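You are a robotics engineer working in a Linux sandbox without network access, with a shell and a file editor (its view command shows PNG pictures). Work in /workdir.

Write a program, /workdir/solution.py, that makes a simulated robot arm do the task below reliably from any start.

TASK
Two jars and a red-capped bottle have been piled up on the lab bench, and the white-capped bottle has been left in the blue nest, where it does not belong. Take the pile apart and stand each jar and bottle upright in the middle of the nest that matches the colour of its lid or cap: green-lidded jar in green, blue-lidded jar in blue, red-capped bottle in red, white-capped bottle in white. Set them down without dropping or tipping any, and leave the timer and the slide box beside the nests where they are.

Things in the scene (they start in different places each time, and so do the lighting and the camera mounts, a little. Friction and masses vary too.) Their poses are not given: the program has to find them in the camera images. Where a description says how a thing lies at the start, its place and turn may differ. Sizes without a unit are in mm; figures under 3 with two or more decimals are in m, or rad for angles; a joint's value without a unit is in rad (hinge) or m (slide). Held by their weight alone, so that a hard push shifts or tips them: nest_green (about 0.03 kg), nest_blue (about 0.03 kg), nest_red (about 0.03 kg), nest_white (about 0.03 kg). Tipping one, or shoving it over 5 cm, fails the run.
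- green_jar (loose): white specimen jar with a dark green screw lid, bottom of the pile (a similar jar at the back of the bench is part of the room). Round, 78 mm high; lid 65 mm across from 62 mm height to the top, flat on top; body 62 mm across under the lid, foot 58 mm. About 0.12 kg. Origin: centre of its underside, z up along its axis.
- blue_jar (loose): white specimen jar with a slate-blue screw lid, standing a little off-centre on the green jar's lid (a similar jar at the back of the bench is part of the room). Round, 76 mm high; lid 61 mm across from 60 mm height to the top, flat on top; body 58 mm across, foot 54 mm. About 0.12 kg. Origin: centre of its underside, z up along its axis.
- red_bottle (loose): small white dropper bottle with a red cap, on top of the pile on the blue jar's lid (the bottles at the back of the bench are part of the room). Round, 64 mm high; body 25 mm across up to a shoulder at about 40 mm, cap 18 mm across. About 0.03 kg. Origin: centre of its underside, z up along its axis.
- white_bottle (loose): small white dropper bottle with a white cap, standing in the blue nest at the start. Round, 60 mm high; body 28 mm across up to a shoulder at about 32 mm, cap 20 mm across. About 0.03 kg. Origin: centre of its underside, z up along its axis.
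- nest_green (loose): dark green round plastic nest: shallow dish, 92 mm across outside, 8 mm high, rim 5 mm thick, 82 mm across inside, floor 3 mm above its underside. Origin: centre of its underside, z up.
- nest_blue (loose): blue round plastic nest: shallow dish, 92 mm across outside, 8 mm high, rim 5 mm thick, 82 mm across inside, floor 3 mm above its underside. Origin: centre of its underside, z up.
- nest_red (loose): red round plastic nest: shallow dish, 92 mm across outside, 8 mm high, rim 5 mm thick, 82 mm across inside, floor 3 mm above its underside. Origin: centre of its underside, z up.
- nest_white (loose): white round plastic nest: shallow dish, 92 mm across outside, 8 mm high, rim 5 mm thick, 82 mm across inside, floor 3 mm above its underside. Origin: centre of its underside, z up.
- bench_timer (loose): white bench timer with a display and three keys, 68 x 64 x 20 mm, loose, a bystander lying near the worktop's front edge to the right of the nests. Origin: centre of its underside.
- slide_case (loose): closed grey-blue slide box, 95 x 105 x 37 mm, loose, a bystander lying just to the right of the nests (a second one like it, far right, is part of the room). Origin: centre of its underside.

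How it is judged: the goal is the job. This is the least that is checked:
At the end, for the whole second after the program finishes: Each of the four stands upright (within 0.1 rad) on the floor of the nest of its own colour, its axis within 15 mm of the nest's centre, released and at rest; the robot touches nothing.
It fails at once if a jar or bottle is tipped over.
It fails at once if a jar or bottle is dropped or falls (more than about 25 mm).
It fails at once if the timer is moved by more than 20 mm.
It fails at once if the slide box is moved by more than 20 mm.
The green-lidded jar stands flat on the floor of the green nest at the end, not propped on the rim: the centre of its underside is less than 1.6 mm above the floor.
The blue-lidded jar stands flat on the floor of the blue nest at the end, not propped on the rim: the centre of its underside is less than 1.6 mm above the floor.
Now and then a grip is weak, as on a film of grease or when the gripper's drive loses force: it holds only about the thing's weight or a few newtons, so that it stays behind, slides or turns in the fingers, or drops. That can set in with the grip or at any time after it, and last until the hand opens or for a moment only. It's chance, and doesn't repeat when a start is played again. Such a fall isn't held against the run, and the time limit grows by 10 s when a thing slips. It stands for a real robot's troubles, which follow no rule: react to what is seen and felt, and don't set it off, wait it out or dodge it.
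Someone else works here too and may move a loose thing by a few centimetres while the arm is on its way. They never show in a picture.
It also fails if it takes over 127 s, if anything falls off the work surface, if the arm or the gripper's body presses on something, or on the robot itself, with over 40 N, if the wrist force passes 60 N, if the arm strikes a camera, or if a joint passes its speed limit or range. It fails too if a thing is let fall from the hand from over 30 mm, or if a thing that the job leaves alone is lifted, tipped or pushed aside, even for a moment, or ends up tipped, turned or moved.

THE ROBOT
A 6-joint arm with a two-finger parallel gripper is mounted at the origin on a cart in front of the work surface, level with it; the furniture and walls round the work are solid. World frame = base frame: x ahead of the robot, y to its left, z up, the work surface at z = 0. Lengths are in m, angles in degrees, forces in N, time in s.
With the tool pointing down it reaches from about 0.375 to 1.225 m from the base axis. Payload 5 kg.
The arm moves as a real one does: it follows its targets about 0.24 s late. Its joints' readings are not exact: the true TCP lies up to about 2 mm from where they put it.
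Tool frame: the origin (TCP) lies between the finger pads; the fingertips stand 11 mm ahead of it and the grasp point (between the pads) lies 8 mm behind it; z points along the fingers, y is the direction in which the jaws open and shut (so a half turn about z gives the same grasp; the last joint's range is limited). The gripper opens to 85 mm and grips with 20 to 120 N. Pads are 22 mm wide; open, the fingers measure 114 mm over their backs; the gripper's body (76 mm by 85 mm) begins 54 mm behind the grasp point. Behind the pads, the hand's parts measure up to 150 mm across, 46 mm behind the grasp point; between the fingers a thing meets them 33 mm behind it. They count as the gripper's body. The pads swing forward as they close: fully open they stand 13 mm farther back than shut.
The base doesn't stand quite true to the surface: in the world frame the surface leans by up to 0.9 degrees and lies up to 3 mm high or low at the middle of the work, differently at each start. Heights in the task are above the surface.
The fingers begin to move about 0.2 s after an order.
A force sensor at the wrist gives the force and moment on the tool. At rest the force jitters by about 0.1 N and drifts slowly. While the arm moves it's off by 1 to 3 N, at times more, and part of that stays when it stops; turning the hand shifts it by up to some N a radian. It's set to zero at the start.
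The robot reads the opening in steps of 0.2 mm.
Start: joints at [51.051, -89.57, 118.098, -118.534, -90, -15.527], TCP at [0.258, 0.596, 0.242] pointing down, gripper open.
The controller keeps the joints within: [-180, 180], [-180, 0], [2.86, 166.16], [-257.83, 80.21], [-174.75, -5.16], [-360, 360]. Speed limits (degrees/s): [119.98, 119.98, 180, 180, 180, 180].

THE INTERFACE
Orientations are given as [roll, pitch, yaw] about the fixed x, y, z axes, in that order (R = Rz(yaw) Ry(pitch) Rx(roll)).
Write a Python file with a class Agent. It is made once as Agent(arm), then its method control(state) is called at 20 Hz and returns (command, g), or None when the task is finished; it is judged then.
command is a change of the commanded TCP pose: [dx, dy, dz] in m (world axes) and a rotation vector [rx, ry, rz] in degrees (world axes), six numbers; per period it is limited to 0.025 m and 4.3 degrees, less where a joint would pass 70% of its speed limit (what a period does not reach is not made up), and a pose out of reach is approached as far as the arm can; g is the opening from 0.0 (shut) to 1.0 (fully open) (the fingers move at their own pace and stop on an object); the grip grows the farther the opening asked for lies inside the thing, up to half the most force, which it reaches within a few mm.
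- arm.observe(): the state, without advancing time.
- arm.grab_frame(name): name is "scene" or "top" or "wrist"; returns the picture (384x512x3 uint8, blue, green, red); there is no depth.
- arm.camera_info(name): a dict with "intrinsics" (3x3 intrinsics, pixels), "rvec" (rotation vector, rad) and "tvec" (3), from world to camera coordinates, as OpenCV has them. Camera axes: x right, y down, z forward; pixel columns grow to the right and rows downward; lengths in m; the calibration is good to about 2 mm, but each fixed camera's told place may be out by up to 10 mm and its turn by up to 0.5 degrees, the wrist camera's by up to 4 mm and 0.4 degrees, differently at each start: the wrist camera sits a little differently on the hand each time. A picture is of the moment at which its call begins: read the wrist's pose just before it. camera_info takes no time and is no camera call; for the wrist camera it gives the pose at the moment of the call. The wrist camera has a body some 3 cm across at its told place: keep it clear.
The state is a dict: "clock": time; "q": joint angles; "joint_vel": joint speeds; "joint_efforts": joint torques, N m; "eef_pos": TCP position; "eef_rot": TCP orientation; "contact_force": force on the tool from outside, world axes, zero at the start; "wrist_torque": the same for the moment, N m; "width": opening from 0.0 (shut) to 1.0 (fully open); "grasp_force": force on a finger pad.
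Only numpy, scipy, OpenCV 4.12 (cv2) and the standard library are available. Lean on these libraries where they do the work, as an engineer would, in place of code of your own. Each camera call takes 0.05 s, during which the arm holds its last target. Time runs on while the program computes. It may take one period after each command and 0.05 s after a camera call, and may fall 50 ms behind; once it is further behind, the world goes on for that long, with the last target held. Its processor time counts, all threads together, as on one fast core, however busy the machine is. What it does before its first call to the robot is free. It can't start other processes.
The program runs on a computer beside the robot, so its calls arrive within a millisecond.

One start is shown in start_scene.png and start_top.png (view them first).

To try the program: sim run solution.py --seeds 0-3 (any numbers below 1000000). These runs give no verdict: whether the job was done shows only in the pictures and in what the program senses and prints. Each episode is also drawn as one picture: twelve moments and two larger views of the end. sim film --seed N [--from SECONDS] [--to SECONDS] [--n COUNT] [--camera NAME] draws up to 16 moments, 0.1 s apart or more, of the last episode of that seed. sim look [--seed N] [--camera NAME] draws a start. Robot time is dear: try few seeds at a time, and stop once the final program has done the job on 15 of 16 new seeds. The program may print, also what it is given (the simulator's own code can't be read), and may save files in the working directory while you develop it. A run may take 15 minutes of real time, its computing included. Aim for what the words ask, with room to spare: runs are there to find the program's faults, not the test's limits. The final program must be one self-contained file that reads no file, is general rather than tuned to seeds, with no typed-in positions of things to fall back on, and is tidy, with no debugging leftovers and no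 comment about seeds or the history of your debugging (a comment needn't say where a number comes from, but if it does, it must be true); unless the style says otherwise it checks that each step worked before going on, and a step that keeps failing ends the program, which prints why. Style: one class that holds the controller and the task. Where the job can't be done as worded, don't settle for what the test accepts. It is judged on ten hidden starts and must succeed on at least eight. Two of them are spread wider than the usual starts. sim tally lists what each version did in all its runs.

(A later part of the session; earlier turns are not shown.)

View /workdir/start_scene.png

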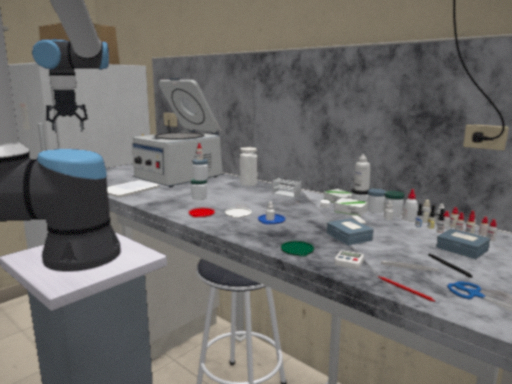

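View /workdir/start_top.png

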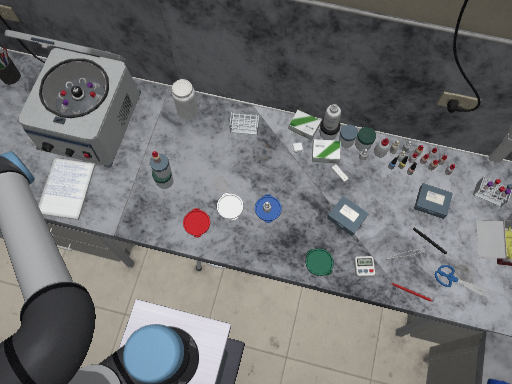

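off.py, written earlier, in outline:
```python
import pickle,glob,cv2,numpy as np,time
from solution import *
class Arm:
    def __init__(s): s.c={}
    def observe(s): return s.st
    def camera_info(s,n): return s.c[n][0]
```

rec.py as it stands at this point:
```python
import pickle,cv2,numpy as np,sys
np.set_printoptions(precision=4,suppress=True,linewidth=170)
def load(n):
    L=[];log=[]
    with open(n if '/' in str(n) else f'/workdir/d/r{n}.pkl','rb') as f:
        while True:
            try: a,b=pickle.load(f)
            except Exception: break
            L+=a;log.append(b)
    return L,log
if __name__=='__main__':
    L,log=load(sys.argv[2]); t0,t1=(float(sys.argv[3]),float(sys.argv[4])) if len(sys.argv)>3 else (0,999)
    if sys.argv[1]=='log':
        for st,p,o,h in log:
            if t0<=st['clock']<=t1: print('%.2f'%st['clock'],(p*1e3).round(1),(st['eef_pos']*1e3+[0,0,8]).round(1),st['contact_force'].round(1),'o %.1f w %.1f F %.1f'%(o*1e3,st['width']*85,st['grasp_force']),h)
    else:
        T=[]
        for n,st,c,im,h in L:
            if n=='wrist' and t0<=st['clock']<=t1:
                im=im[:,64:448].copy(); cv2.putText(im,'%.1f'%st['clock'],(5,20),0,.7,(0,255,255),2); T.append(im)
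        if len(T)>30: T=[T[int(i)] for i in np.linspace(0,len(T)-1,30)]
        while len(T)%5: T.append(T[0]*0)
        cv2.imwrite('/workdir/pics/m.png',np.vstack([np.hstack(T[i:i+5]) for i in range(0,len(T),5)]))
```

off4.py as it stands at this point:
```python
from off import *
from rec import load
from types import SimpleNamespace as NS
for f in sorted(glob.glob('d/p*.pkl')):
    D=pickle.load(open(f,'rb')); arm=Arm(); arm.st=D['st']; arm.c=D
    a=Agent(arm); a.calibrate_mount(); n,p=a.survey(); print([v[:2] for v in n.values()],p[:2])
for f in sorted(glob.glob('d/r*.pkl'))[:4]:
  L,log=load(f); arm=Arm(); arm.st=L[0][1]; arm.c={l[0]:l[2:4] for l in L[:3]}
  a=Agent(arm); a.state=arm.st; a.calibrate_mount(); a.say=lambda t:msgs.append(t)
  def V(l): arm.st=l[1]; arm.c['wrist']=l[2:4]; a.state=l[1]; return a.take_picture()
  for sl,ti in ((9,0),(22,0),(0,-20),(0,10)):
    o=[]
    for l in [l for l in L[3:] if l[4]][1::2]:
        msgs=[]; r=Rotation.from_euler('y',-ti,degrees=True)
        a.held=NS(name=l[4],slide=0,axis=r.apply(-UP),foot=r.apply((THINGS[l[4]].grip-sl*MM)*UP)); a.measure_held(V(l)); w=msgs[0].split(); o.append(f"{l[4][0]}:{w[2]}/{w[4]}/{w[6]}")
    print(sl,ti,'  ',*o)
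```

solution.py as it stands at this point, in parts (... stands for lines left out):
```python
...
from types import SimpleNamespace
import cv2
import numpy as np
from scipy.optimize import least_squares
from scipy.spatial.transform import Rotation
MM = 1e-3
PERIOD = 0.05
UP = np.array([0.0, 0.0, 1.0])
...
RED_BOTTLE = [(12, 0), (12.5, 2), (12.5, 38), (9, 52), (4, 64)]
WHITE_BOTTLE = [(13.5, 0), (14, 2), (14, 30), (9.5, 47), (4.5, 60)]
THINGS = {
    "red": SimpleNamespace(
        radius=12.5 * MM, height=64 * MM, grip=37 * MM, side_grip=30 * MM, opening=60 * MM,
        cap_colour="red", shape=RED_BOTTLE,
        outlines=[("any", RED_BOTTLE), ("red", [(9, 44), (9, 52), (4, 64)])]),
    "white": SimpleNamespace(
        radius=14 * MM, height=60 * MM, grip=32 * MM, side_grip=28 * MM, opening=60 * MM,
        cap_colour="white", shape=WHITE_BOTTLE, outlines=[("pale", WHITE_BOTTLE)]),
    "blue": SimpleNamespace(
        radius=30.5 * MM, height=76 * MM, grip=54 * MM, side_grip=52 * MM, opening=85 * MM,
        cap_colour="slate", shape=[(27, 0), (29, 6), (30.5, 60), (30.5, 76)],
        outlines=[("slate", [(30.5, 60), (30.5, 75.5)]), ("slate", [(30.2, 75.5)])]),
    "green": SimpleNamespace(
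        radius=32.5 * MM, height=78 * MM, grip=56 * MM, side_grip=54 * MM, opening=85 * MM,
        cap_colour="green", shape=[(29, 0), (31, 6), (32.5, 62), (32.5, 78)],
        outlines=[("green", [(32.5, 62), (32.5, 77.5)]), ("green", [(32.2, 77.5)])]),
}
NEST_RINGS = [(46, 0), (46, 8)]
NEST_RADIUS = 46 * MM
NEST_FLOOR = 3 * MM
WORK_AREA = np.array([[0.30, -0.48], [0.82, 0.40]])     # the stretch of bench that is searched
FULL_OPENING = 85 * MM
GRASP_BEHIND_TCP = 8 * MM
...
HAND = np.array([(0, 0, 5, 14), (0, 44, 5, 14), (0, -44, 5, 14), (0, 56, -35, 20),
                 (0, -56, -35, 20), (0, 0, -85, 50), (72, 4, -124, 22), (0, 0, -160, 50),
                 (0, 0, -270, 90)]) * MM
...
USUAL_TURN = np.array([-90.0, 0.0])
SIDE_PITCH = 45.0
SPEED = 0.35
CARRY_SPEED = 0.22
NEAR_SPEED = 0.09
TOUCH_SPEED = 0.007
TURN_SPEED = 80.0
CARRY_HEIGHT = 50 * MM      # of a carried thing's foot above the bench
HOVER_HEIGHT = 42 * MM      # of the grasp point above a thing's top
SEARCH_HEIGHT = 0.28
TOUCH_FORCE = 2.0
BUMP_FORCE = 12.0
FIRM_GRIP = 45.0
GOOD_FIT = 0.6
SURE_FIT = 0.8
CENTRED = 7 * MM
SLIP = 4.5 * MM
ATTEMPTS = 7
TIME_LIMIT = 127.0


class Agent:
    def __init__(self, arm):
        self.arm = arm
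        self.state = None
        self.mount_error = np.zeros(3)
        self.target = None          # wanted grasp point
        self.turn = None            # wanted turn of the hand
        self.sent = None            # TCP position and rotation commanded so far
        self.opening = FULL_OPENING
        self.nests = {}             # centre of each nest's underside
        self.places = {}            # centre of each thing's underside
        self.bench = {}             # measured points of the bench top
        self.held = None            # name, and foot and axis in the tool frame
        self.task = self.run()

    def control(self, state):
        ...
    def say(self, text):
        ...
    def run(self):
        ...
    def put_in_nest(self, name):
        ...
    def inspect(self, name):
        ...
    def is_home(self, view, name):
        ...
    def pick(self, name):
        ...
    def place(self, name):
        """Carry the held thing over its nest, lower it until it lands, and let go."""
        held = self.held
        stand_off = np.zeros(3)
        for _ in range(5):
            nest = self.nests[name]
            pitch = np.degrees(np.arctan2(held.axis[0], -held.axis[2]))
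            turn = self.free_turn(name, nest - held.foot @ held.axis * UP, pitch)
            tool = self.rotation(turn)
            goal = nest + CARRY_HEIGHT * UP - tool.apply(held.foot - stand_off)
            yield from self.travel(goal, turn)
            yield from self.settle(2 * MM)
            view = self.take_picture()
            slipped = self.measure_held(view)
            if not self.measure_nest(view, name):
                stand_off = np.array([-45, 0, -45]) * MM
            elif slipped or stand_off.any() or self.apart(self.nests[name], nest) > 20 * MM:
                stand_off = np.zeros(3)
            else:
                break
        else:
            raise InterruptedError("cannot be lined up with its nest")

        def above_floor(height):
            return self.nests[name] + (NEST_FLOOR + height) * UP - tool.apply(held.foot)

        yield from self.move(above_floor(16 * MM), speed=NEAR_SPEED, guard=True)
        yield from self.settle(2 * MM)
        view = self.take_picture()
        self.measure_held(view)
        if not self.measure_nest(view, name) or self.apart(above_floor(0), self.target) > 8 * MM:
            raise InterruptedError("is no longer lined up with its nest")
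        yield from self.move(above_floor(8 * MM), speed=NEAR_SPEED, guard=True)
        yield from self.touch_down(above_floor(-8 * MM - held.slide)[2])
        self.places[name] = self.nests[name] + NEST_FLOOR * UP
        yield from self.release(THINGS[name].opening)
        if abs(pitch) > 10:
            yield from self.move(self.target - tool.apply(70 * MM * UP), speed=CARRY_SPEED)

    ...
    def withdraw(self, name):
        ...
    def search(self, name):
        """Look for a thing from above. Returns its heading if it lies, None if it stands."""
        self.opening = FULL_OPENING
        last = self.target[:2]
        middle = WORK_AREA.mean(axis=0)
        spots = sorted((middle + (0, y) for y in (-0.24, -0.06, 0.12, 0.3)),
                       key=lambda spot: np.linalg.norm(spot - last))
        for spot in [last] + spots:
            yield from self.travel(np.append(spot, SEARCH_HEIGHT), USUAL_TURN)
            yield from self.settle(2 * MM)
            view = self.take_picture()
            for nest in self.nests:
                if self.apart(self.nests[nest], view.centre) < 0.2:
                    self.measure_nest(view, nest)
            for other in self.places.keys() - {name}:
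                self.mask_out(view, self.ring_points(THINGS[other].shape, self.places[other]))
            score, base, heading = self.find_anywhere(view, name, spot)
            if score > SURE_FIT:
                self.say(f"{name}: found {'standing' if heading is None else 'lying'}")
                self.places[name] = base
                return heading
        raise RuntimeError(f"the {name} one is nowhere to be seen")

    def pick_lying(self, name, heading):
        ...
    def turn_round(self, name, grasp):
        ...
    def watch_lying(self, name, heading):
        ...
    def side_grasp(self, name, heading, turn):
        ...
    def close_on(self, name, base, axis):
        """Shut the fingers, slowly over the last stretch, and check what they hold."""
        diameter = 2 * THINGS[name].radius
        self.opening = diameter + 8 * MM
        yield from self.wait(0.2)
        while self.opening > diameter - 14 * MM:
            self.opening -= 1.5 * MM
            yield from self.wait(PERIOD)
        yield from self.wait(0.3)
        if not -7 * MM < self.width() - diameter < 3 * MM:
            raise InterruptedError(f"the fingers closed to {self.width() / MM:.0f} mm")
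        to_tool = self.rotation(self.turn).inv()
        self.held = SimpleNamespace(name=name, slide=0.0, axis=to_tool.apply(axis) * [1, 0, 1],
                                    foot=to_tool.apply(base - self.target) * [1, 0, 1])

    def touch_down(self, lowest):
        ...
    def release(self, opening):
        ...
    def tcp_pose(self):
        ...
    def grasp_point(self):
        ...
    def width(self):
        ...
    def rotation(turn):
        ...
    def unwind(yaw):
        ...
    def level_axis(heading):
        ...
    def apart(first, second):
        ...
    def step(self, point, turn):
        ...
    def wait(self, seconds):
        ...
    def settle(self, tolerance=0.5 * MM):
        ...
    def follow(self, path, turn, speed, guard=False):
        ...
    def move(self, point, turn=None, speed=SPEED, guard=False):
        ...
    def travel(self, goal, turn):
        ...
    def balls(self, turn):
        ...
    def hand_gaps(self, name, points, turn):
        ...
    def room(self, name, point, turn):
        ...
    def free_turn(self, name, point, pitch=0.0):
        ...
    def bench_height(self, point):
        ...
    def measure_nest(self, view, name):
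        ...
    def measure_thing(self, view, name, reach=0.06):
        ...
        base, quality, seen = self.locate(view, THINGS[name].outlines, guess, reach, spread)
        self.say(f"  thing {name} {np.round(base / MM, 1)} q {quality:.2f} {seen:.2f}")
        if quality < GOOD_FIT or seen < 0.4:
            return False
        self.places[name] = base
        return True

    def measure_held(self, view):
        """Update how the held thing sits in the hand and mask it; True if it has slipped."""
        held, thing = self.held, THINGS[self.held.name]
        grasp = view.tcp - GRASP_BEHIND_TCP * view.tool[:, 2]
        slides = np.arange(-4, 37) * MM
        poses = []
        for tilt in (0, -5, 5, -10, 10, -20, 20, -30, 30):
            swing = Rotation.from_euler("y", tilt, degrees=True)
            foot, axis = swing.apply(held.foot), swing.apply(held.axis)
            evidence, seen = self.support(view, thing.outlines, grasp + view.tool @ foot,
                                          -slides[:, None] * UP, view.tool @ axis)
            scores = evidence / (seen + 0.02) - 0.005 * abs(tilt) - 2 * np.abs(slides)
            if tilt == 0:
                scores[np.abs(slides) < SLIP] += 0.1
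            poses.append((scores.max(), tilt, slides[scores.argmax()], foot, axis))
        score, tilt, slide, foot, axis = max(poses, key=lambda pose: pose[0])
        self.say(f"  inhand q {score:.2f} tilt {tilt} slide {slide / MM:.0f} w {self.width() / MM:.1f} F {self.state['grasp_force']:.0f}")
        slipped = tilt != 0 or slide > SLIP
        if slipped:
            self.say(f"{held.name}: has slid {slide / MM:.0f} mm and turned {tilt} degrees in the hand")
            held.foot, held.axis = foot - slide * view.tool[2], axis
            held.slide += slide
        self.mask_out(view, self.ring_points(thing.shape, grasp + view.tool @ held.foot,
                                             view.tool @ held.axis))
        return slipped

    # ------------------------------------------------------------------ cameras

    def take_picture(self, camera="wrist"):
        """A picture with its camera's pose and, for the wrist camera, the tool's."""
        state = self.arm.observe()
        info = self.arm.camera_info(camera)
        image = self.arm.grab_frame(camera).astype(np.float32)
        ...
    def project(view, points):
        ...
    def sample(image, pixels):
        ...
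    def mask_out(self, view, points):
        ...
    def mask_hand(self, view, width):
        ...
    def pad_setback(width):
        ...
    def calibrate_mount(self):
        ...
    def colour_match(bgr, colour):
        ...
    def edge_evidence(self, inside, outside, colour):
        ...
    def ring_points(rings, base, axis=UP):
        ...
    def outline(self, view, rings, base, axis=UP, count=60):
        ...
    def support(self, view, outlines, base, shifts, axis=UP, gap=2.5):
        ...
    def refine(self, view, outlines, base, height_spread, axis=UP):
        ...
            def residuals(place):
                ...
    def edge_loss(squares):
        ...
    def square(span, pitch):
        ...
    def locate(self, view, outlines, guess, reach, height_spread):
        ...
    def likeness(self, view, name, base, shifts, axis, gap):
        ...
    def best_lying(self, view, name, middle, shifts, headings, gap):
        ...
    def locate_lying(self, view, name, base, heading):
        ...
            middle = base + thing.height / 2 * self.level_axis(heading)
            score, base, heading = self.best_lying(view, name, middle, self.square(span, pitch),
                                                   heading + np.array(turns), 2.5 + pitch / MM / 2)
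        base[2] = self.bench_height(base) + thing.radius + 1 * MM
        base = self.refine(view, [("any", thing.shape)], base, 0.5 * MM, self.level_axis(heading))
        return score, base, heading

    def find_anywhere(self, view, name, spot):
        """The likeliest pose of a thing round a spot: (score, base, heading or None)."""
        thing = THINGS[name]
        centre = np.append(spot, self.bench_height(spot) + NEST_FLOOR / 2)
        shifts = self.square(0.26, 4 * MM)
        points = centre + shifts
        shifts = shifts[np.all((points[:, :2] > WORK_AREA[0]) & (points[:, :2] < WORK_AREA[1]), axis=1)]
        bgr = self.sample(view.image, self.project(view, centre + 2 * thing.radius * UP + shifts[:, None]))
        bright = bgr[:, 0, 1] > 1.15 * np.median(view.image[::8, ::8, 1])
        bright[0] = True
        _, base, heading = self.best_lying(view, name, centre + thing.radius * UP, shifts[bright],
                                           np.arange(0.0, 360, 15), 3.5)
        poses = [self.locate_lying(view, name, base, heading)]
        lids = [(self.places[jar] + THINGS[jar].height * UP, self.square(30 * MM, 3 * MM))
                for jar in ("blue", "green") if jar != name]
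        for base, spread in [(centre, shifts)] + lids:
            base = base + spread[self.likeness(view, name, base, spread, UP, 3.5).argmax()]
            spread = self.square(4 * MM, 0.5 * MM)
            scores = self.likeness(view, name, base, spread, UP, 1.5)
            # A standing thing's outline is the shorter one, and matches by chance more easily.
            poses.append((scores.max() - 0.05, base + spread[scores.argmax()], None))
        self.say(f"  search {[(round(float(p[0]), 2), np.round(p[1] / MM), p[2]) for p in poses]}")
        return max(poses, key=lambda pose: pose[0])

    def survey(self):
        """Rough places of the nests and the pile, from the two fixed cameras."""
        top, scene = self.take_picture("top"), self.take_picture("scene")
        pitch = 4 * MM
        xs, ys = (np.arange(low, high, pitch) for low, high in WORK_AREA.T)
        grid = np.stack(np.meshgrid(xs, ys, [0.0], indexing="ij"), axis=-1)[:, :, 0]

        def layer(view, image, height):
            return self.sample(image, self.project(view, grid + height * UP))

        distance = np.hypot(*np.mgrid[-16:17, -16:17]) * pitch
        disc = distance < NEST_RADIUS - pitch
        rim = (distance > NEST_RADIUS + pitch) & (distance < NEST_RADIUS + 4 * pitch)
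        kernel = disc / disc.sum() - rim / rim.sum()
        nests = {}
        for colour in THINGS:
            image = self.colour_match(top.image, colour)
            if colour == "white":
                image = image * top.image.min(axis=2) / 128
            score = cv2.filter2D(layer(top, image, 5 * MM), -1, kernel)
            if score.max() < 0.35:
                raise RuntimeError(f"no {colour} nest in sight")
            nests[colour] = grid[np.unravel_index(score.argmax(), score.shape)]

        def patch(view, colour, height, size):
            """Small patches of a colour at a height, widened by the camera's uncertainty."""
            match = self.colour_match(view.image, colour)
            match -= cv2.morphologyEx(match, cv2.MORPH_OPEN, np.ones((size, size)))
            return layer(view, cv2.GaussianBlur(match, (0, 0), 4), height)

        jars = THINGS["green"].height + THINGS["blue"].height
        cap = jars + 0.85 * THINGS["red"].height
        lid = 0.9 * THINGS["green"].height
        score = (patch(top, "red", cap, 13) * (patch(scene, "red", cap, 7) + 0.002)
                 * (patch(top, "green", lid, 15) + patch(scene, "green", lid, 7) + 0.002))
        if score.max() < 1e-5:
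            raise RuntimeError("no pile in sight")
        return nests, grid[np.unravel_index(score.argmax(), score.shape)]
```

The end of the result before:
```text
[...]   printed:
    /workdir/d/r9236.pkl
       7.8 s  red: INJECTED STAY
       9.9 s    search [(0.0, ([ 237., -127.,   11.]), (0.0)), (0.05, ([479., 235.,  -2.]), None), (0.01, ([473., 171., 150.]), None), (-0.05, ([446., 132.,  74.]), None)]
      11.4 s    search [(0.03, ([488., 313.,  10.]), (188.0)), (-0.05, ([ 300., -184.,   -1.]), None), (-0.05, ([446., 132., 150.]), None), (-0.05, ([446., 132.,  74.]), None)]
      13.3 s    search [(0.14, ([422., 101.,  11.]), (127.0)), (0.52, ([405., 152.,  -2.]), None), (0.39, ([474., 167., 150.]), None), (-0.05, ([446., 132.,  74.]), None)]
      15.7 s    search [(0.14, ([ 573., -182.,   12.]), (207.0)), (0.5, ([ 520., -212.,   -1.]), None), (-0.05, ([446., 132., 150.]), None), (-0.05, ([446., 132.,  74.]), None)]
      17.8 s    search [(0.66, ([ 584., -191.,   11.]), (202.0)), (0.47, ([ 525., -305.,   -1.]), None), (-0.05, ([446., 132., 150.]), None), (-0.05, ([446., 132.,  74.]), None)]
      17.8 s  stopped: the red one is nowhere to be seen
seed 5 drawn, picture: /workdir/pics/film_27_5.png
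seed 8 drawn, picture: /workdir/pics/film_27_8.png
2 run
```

```bash
cd /workdir; python3 - <<'E'
s=open('solution.py').read()
def R(a,b):
    global s
    assert a in s,a
    s=s.replace(a,b)
a=s.index("    def measure_held("); b=s.index("    # ------------------------------------------------------------------ cameras")
s=s[:a]+'''    def held_outline(self, view):
        """The points of the held thing's rings, where it is believed to sit."""
        grasp = view.tcp - GRASP_BEHIND_TCP * view.tool[:, 2]
        return self.ring_points(THINGS[self.held.name].shape, grasp + view.tool @ self.held.foot,
                                view.tool @ self.held.axis)

    def remember_held(self, view):
        """Keep the held thing's look, which stays the same for as long as it does not slip."""
        hull = cv2.convexHull(self.project(view, self.held_outline(view)).astype(np.int32))
        region = cv2.fillConvexPoly(np.zeros_like(view.free), hull, 1) * view.free
        self.held.region = cv2.erode(region, np.ones((9, 9))) > 0
        self.held.look = self.edge_pattern(view, self.held.region)

    @staticmethod
    def edge_pattern(view, region):
        """The edges within a region as a unit vector, largely independent of the lighting."""
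        grey = cv2.GaussianBlur(np.log(view.image.mean(axis=2) + 10), (0, 0), 1.5)
        pattern = np.concatenate([slope[region] for slope in np.gradient(grey)])
        return pattern / np.linalg.norm(pattern)

    def measure_held(self, view):
        """Mask the held thing in a picture. If it has slipped, measure how, and return True."""
        held, thing = self.held, THINGS[self.held.name]
        same = held.look @ self.edge_pattern(view, held.region)
        self.say(f"  inhand {same:.2f} w {self.width() / MM:.1f} F {self.state['grasp_force']:.0f}")
        slipped = same < SAME_LOOK
        if slipped:
            grasp = view.tcp - GRASP_BEHIND_TCP * view.tool[:, 2]
            slides = np.arange(-4, 37) * MM
            poses = []
            for tilt in range(-40, 41, 10):
                swing = Rotation.from_euler("y", tilt, degrees=True)
                foot, axis = swing.apply(held.foot), swing.apply(held.axis)
                evidence, seen = self.support(view, thing.outlines, grasp + view.tool @ foot,
                                              -slides[:, None] * UP, view.tool @ axis)
                scores = evidence / (seen + 0.02) - 0.007 * abs(tilt)
                poses.append((scores.max(), tilt, slides[scores.argmax()], foot, axis))
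            _, tilt, slide, foot, held.axis = max(poses, key=lambda pose: pose[0])
            self.say(f"{held.name}: has slid about {slide / MM:.0f} mm and turned {tilt} degrees")
            held.foot = foot - slide * view.tool[2]
            held.doubt = max(held.doubt, 25 * MM, slide)
            self.remember_held(view)
        self.mask_out(view, self.held_outline(view))
        return slipped

'''+s[b:]
R("SLIP = 4.5 * MM\n","SAME_LOOK = 0.7\n")
R("slide=0.0, axis","doubt=0.0, axis")
R('''foot=to_tool.apply(base - self.target) * [1, 0, 1])
''','''foot=to_tool.apply(base - self.target) * [1, 0, 1])
        self.remember_held(self.take_picture())
''')
R("# name, and foot and axis in the tool frame","# the held thing, with its foot and axis in the tool frame")
R("above_floor(16 * MM)","above_floor(16 * MM + held.doubt)")
R("above_floor(8 * MM), speed","above_floor(8 * MM + held.doubt), speed")
R("-8 * MM - held.slide","-8 * MM - held.doubt")
R('''            for other in self.places.keys() - {name}:
                self.mask_out(view, self.ring_points(THINGS[other].shape, self.places[other]))
''','')
a=s.index("    def find_anywhere("); b=s.index("    def survey(")
s=s[:a]+'''    def best_standing(self, view, name, base, shifts):
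        """The best of a set of standing poses, as (score, base, None)."""
        base = base + shifts[self.likeness(view, name, base, shifts, UP, 3.5).argmax()]
        shifts = self.square(4 * MM, 0.5 * MM)
        scores = self.likeness(view, name, base, shifts, UP, 1.5)
        # A standing thing's outline is the shorter one, and matches by chance more easily.
        return scores.max() - 0.05, base + shifts[scores.argmax()], None

    def find_anywhere(self, view, name, spot):
        """The likeliest pose of a thing round a spot: (score, base, heading or None)."""
        thing = THINGS[name]
        poses = [self.best_standing(view, name, self.places[jar] + THINGS[jar].height * UP,
                                    self.square(30 * MM, 3 * MM))
                 for jar in ("blue", "green") if jar != name]
        for other in self.places.keys() - {name}:
            self.mask_out(view, self.ring_points(THINGS[other].shape, self.places[other]))
        centre = np.append(spot, self.bench_height(spot) + NEST_FLOOR / 2)
        shifts = self.square(0.26, 4 * MM)
        points = spot + shifts[:, :2]
        shifts = shifts[np.all((points > WORK_AREA[0]) & (points < WORK_AREA[1]), axis=1)]
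        poses.append(self.best_standing(view, name, centre, shifts))
        # The side of a lying thing is brighter than the bench.
        sides = self.project(view, centre + 2 * thing.radius * UP + shifts[:, None])
        bright = self.sample(view.image, sides)[:, 0, 1] > 1.15 * np.median(view.image[::8, ::8, 1])
        if bright.any():
            _, base, heading = self.best_lying(view, name, centre + thing.radius * UP,
                                               shifts[bright], np.arange(0.0, 360, 15), 3.5)
            poses.append(self.locate_lying(view, name, base, heading))
        self.say(f"  search {[(round(float(p[0]), 2), np.round(p[1] / MM), p[2]) for p in poses]}")
        return max(poses, key=lambda pose: pose[0])

'''+s[b:]
open('solution.py','w').write(s)
E
cat > off4.py <<'E'
from off import *
from rec import load
from types import SimpleNamespace as NS
for f in sorted(glob.glob('d/r*.pkl')):
  L,log=load(f); arm=Arm(); arm.st=L[0][1]; arm.c={l[0]:l[2:4] for l in L[:3]}
  a=Agent(arm); a.state=arm.st; a.calibrate_mount()
  def V(l): arm.st=l[1]; arm.c['wrist']=l[2:4]; a.state=l[1]; return a.take_picture()
  o=[]
  for n in THINGS:
    I=[l for l in L if l[4]==n and abs(l[1]['eef_rot'][1])<3]
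    if not I: continue
    a.held=NS(name=n,axis=-UP,foot=THINGS[n].grip*UP); a.remember_held(V(I[0]))
    o+=[n]+['%.2f'%(a.held.look@a.edge_pattern(V(l),a.held.region)) for l in I[1:]]
    for sh in (3,6,20):
        v=V(I[-1]); v.image=np.roll(v.image,-sh,0); o.append('(%.2f)'%(a.held.look@a.edge_pattern(v,a.held.region)))
  print(*o)
E
python3 off4.py
cat solution.py recorder.txt inject.txt inject2.txt > dev.py; echo "DROP=('white','green'); FRAC=.5; STAY=('red',)" >> dev.py; sim run dev.py --seeds 5,8 | sed 's/array//g; s/np.float64//g' > o.txt;  grep -v -E "  nest|  thing" o.txt
```

```text
red 1.00 1.00 1.00 (0.58) (0.02) (-0.13) white 1.00 1.00 1.00 (0.62) (0.10) (-0.16) blue 0.99 0.93 0.93 (0.56) (0.04) (0.00) green 1.00 0.97 0.97 (0.56) (0.02) (0.02)
red 1.00 1.00 1.00 (0.64) (0.20) (-0.11) white 1.00 0.99 0.99 (0.60) (0.12) (-0.21) blue 1.00 0.99 0.99 (0.57) (0.05) (-0.03) green 0.92 0.85 0.84 (0.37) (-0.02) (-0.03)
red 1.00 1.00 1.00 (0.59) (0.08) (-0.08) white 1.00 0.99 0.99 (0.60) (0.10) (-0.13) blue 1.00 0.98 0.98 (0.59) (0.08) (-0.02) green 1.00 0.97 0.97 (0.56) (0.05) (-0.01)
red 1.00 1.00 1.00 (0.55) (0.03) (0.09) white 1.00 1.00 1.00 (0.60) (0.05) (0.02) blue 1.00 0.96 0.96 (0.65) (0.20) (-0.10) green 0.99 0.98 0.98 (0.60) (0.13) (-0.10)
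red (0.54) (-0.01) (-0.16) white 0.99 0.99 (0.61) (0.09) (-0.11) blue 0.95 0.95 0.95 (0.70) (0.18) (-0.01) green 0.99 0.99 0.99 0.97 0.97 (0.65) (0.10) (0.03)

red 1.00 1.00 1.00 (0.54) (-0.03) (-0.10) white 1.00 1.00 1.00 (0.61) (0.10) (-0.17) blue 1.00 0.98 0.98 (0.59) (0.10) (-0.05) green 1.00 0.97 0.97 (0.57) (0.06) (-0.02)

seed 5: stopped at 127.01 s: out of time (127.01 s, 2.54 s of it while the program computed)
  peaks (forces smoothed over 0.04 s; joint_speed as a share of its limit): {'wrist_N': 24.68, 'joint_speed': 0.44}
  printed:
    /workdir/d/r63552.pkl
       7.8 s  red: INJECTED STAY
       9.9 s    search [(0.95, ([680., 113., 154.]), None), (0.92, ([682., 142.,  78.]), None), (0.62, ([468., -31.,   0.]), None), (0.27, ([416.,   2.,  11.]), (311.0))]
       9.9 s  red: found standing
      15.2 s    inhand 1.00 w 21.6 F 59
      18.3 s    inhand 1.00 w 21.6 F 59
      19.4 s    inhand 1.00 w 21.6 F 59
      23.1 s  red: stands 0.8 mm from the middle of its nest
      28.4 s    inhand 1.00 w 25.4 F 59
      30.6 s  white: INJECTED DROP
      33.1 s    search [(-0.05, ([637.,  82., 154.]), None), (-0.05, ([637.,  82.,  78.]), None), (0.49, ([601., -71.,  -1.]), None), (1.0, ([605., -83.,  14.]), (117.0))]
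      33.1 s  white: found lying
      35.2 s    lying [604.8 -84.6  13.5] 117 q 1.00
      35.5 s    lying [604.7 -84.4  13.4] 114 q 1.00
      37.2 s    lying [605.7 -86.   13.3] 117 q 0.99
      37.5 s    lying [605.8 -85.8  13.4] 117 q 1.00
      45.5 s    inhand 0.62 w 25.2 F 59
      45.5 s  white: has slid about -1 mm and turned 0 degrees
      46.0 s    inhand 1.00 w 25.2 F 59
      46.5 s    inhand 1.00 w 25.2 F 59
      54.4 s  white: stands 8.2 mm from the middle of its nest
      58.3 s    inhand 1.00 w 25.4 F 59
      59.2 s    inhand 1.00 w 25.4 F 59
      60.2 s    inhand 1.00 w 25.4 F 59
      64.3 s  white: stands 0.5 mm from the middle of its nest
      70.5 s    inhand 1.00 w 57.5 F 64
      72.3 s    inhand 0.96 w 57.5 F 64
      73.3 s    inhand 0.96 w 57.5 F 64
      76.6 s  blue: stands 0.2 mm from the middle of its nest
      81.7 s    inhand 1.00 w 62.0 F 65
      84.4 s  green: INJECTED DROP
      86.9 s    search [(-0.05, ([617.,  35.,  78.]), None), (0.41, ([ 582., -275.,   -1.]), None), (1.0, ([ 625., -131.,   31.]), (75.0))]
      86.9 s  green: found lying
      89.2 s    lying [ 626.5 -131.6   30.9] 78 q 0.97
      89.5 s    lying [ 628.4 -124.6   31.2] 78 q 0.98
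      89.9 s    lying [ 628.7 -124.9   31.3] 78 q 0.98
      91.3 s    lying [ 626.3 -131.4   30.7] 78 q 0.90
      91.7 s    lying [ 626.6 -128.5   30.9] 78 q 0.91
      92.0 s    lying [ 627.  -128.6   31. ] 78 q 0.91
     104.2 s  green: turned round to make room for the hand
     109.8 s    search [(-0.05, ([552., -20.,  78.]), None), (0.04, ([627., -84.,  -0.]), None), (1.0, ([649., -23.,  32.]), (258.0))]
     109.8 s  green: found lying
     114.8 s    lying [652.  -23.   31.4] 255 q 0.98
     115.1 s    lying [652.  -23.   31.4] 255 q 0.98
     117.1 s    lying [653.2 -21.5  31.2] 255 q 0.91
     117.4 s    lying [653.2 -21.6  31.2] 255 q 0.90
     125.8 s    inhand 0.73 w 60.3 F 65
     126.9 s    inhand 0.77 w 60.3 F 65
seed 8: ran (79.88 s, 4.03 s of it while the program computed)
  peaks (forces smoothed over 0.04 s; joint_speed as a share of its limit): {'wrist_N': 17.29, 'joint_speed': 0.33}; upsets: ['nest_green was moved 16 mm at 18.6 s']
  printed:
    /workdir/d/r9236.pkl
       7.8 s  red: INJECTED STAY
      10.0 s    search [(0.95, ([476., 165., 150.]), None), (0.88, ([480., 197.,  74.]), None), (-0.05, ([299., -97.,  -2.]), None), (0.0, ([557., -23.,  11.]), (0.0))]
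      10.0 s  red: found standing
      14.9 s    inhand 1.00 w 22.0 F 59
      19.1 s    inhand 1.00 w 22.0 F 59
      20.2 s    inhand 1.00 w 22.0 F 59
      24.0 s  red: stands 1.1 mm from the middle of its nest
      29.1 s    inhand 1.00 w 25.4 F 59
      30.7 s  white: INJECTED DROP
      33.3 s    search [(-0.05, ([446., 132., 151.]), None), (-0.05, ([446., 132.,  75.]), None), (0.93, ([471., -98.,  -2.]), None), (0.66, ([333., -30.,  13.]), (165.0))]
      33.3 s  white: found standing
      35.6 s  white: stands 69.3 mm from the middle of its nest
      39.5 s    inhand 1.00 w 25.2 F 59
      41.1 s    inhand 1.00 w 25.2 F 59
      42.1 s    inhand 1.00 w 25.2 F 59
      45.6 s  white: stands 0.5 mm from the middle of its nest
      51.0 s    inhand 1.00 w 57.9 F 64
      54.0 s    inhand 0.97 w 57.9 F 64
      55.0 s    inhand 0.97 w 57.9 F 64
      58.4 s  blue: stands 0.1 mm from the middle of its nest
      64.0 s    inhand 0.99 w 61.6 F 65
      67.0 s  green: INJECTED DROP
      69.5 s    search [(-0.04, ([ 540., -143.,   76.]), None), (-0.01, ([ 443., -268.,   -3.]), None), (0.21, ([ 382., -289.,   29.]), (23.0))]
      71.3 s    search [(-0.05, ([ 555., -166.,   76.]), None), (-0.01, ([ 422., -247.,   -2.]), None), (0.24, ([465., -59.,  29.]), (101.0))]
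      73.4 s    search [(-0.04, ([ 558., -166.,   76.]), None), (0.69, ([ 420., -365.,   -2.]), None), (0.72, ([ 778., -290.,   32.]), (285.0))]
      76.2 s    search [(-0.05, ([ 527., -168.,   76.]), None), (-0.05, ([ 300., -184.,   -2.]), None), (0.07, ([301., 214.,  28.]), (45.0))]
      78.1 s    search [(-0.05, ([ 527., -168.,   76.]), None), (-0.05, ([300.,  -4.,  -2.]), None), (0.04, ([377., 346.,  29.]), (75.0))]
      78.1 s  stopped: the green one is nowhere to be seen
seed 5 drawn, picture: /workdir/pics/film_29_5.png
seed 8 drawn, picture: /workdir/pics/film_29_8.png
2 run
```

```bash
cd /workdir; python3 rec.py img 9236 63 80; sim film --seed 8 --from 66 --to 70 --n 8 --camera top; python3 rec.py log 63552 92 104.5 | awk 'NR%8==0'
```

View /workdir/pics/m.png

View /workdir/pics/film_29_5.png

```text
picture: /workdir/pics/part_0_8.png
92.42 [638.3 -75.7  85.7] [639.5 -73.2  92.7] [ 0.8 -2.3  0.2] o 85.0 w 84.9 F 0.0 None
92.82 [638.2 -75.8  70.3] [638.4 -75.6  83.5] [ 0.7 -2.4  0.3] o 85.0 w 84.9 F 0.0 None
93.22 [638.2 -75.8  41.9] [638.3 -75.9  60.8] [ 0.8 -2.1 -0.1] o 85.0 w 84.9 F 0.0 None
93.62 [638.2 -75.8  32.7] [638.2 -75.8  39.2] [ 0.7 -2.2 -0.2] o 85.0 w 84.9 F 0.0 None
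94.02 [638.2 -75.8  30.3] [638.2 -75.8  31.4] [ 0.8 -2.2 -0.2] o 85.0 w 84.9 F 0.0 None
94.42 [638.2 -75.8  30.3] [638.2 -75.8  30.4] [ 1.  -2.3  0. ] o 70.0 w 79.5 F 0.0 None
94.82 [638.2 -75.8  30.3] [638.2 -75.8  30.3] [ 0.8 -2.2  0.1] o 58.0 w 65.5 F 0.0 None
95.22 [638.2 -75.8  30.3] [638.8 -76.   30.9] [-0.9 -1.5 11.3] o 50.5 w 60.6 F 62.1 None
95.67 [638.2 -75.8  38.7] [638.6 -76.   31.3] [ 1.  -2.3  0.2] o 50.5 w 60.6 F 64.6 green
96.07 [638.2 -75.8  64.7] [638.2 -75.8  47.2] [ 0.9 -2.  -1.4] o 50.5 w 60.6 F 64.9 green
96.47 [638.2 -75.8  83.8] [638.2 -75.8  67.7] [ 0.8 -2.2 -1.6] o 50.5 w 60.6 F 64.9 green
96.87 [638.2 -75.8 129. ] [638.3 -75.9 100.5] [ 1.3 -2.4 -0.9] o 50.5 w 60.6 F 64.9 green
97.27 [638.2 -75.8 130. ] [638.3 -75.9 127.8] [ 0.8 -1.9 -0.6] o 50.5 w 60.6 F 64.9 green
97.67 [638.2 -75.8 130. ] [638.2 -75.8 129.9] [ 0.9 -1.9 -1.3] o 50.5 w 60.6 F 64.9 green
98.07 [638.2 -75.8 130. ] [638.2 -75.8 130. ] [ 1.4 -2.1 -1.3] o 50.5 w 60.6 F 64.9 green
98.47 [638.2 -75.8 130. ] [638.2 -75.8 130. ] [ 2.1 -1.4 -1.6] o 50.5 w 60.6 F 64.9 green
98.87 [638.2 -75.8 130. ] [638.2 -75.8 129.9] [ 1.3 -1.1 -1.2] o 50.5 w 60.6 F 64.9 green
99.27 [638.2 -75.8 130. ] [638.2 -75.8 130. ] [ 1.   0.1 -1.8] o 50.5 w 60.6 F 64.9 green
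99.67 [638.2 -75.8 130. ] [638.2 -75.8 130. ] [ 0.3 -0.2 -1.9] o 50.5 w 60.6 F 64.9 green
100.07 [638.2 -75.8 130. ] [638.2 -75.8 130. ] [-0.2  0.  -1.6] o 50.5 w 60.6 F 64.9 green
100.47 [638.2 -75.8 116.6] [638.2 -75.8 129.5] [-0.4 -0.2 -1. ] o 50.5 w 60.6 F 64.9 green
100.87 [638.2 -75.8  71.3] [638.4 -75.9  99.4] [-0.6 -0.3 -1.3] o 50.5 w 60.6 F 64.9 green
101.27 [638.2 -75.8  56.3] [638.2 -75.8  70. ] [ 0.  -0.1 -1.2] o 50.5 w 60.6 F 64.9 green
101.67 [638.2 -75.8  42. ] [638.2 -75.8  50. ] [-0.2 -0.3 -1.3] o 50.5 w 60.6 F 64.9 green
102.07 [638.2 -75.8  39.2] [638.2 -75.8  41.4] [-0.4 -0.1 -1.1] o 50.5 w 60.6 F 64.9 green
102.47 [638.2 -75.8  36.4] [638.2 -75.8  38.3] [-0.3 -0.1 -1. ] o 50.5 w 60.6 F 64.9 green
102.87 [638.2 -75.8  33.6] [638.2 -75.8  35.5] [-0.4 -0.1 -1.2] o 50.5 w 60.6 F 64.9 green
103.27 [638.2 -75.8  30.8] [638.2 -75.8  32.7] [-0.6 -0.1 -0.9] o 50.5 w 60.6 F 64.9 green
103.67 [638.2 -75.8  31.6] [638.4 -75.9  31.1] [-0.1  0.2  1.1] o 63.6 w 60.6 F 65.0 None
104.07 [638.2 -75.8  31.6] [638.2 -75.8  31.6] [-0.3 -0.1 -0.1] o 85.0 w 72.3 F 0.0 None
104.47 [638.2 -75.8  31.6] [638.2 -75.8  31.6] [-0.4 -0.2 -0.3] o 85.0 w 84.9 F 0.0 None
```

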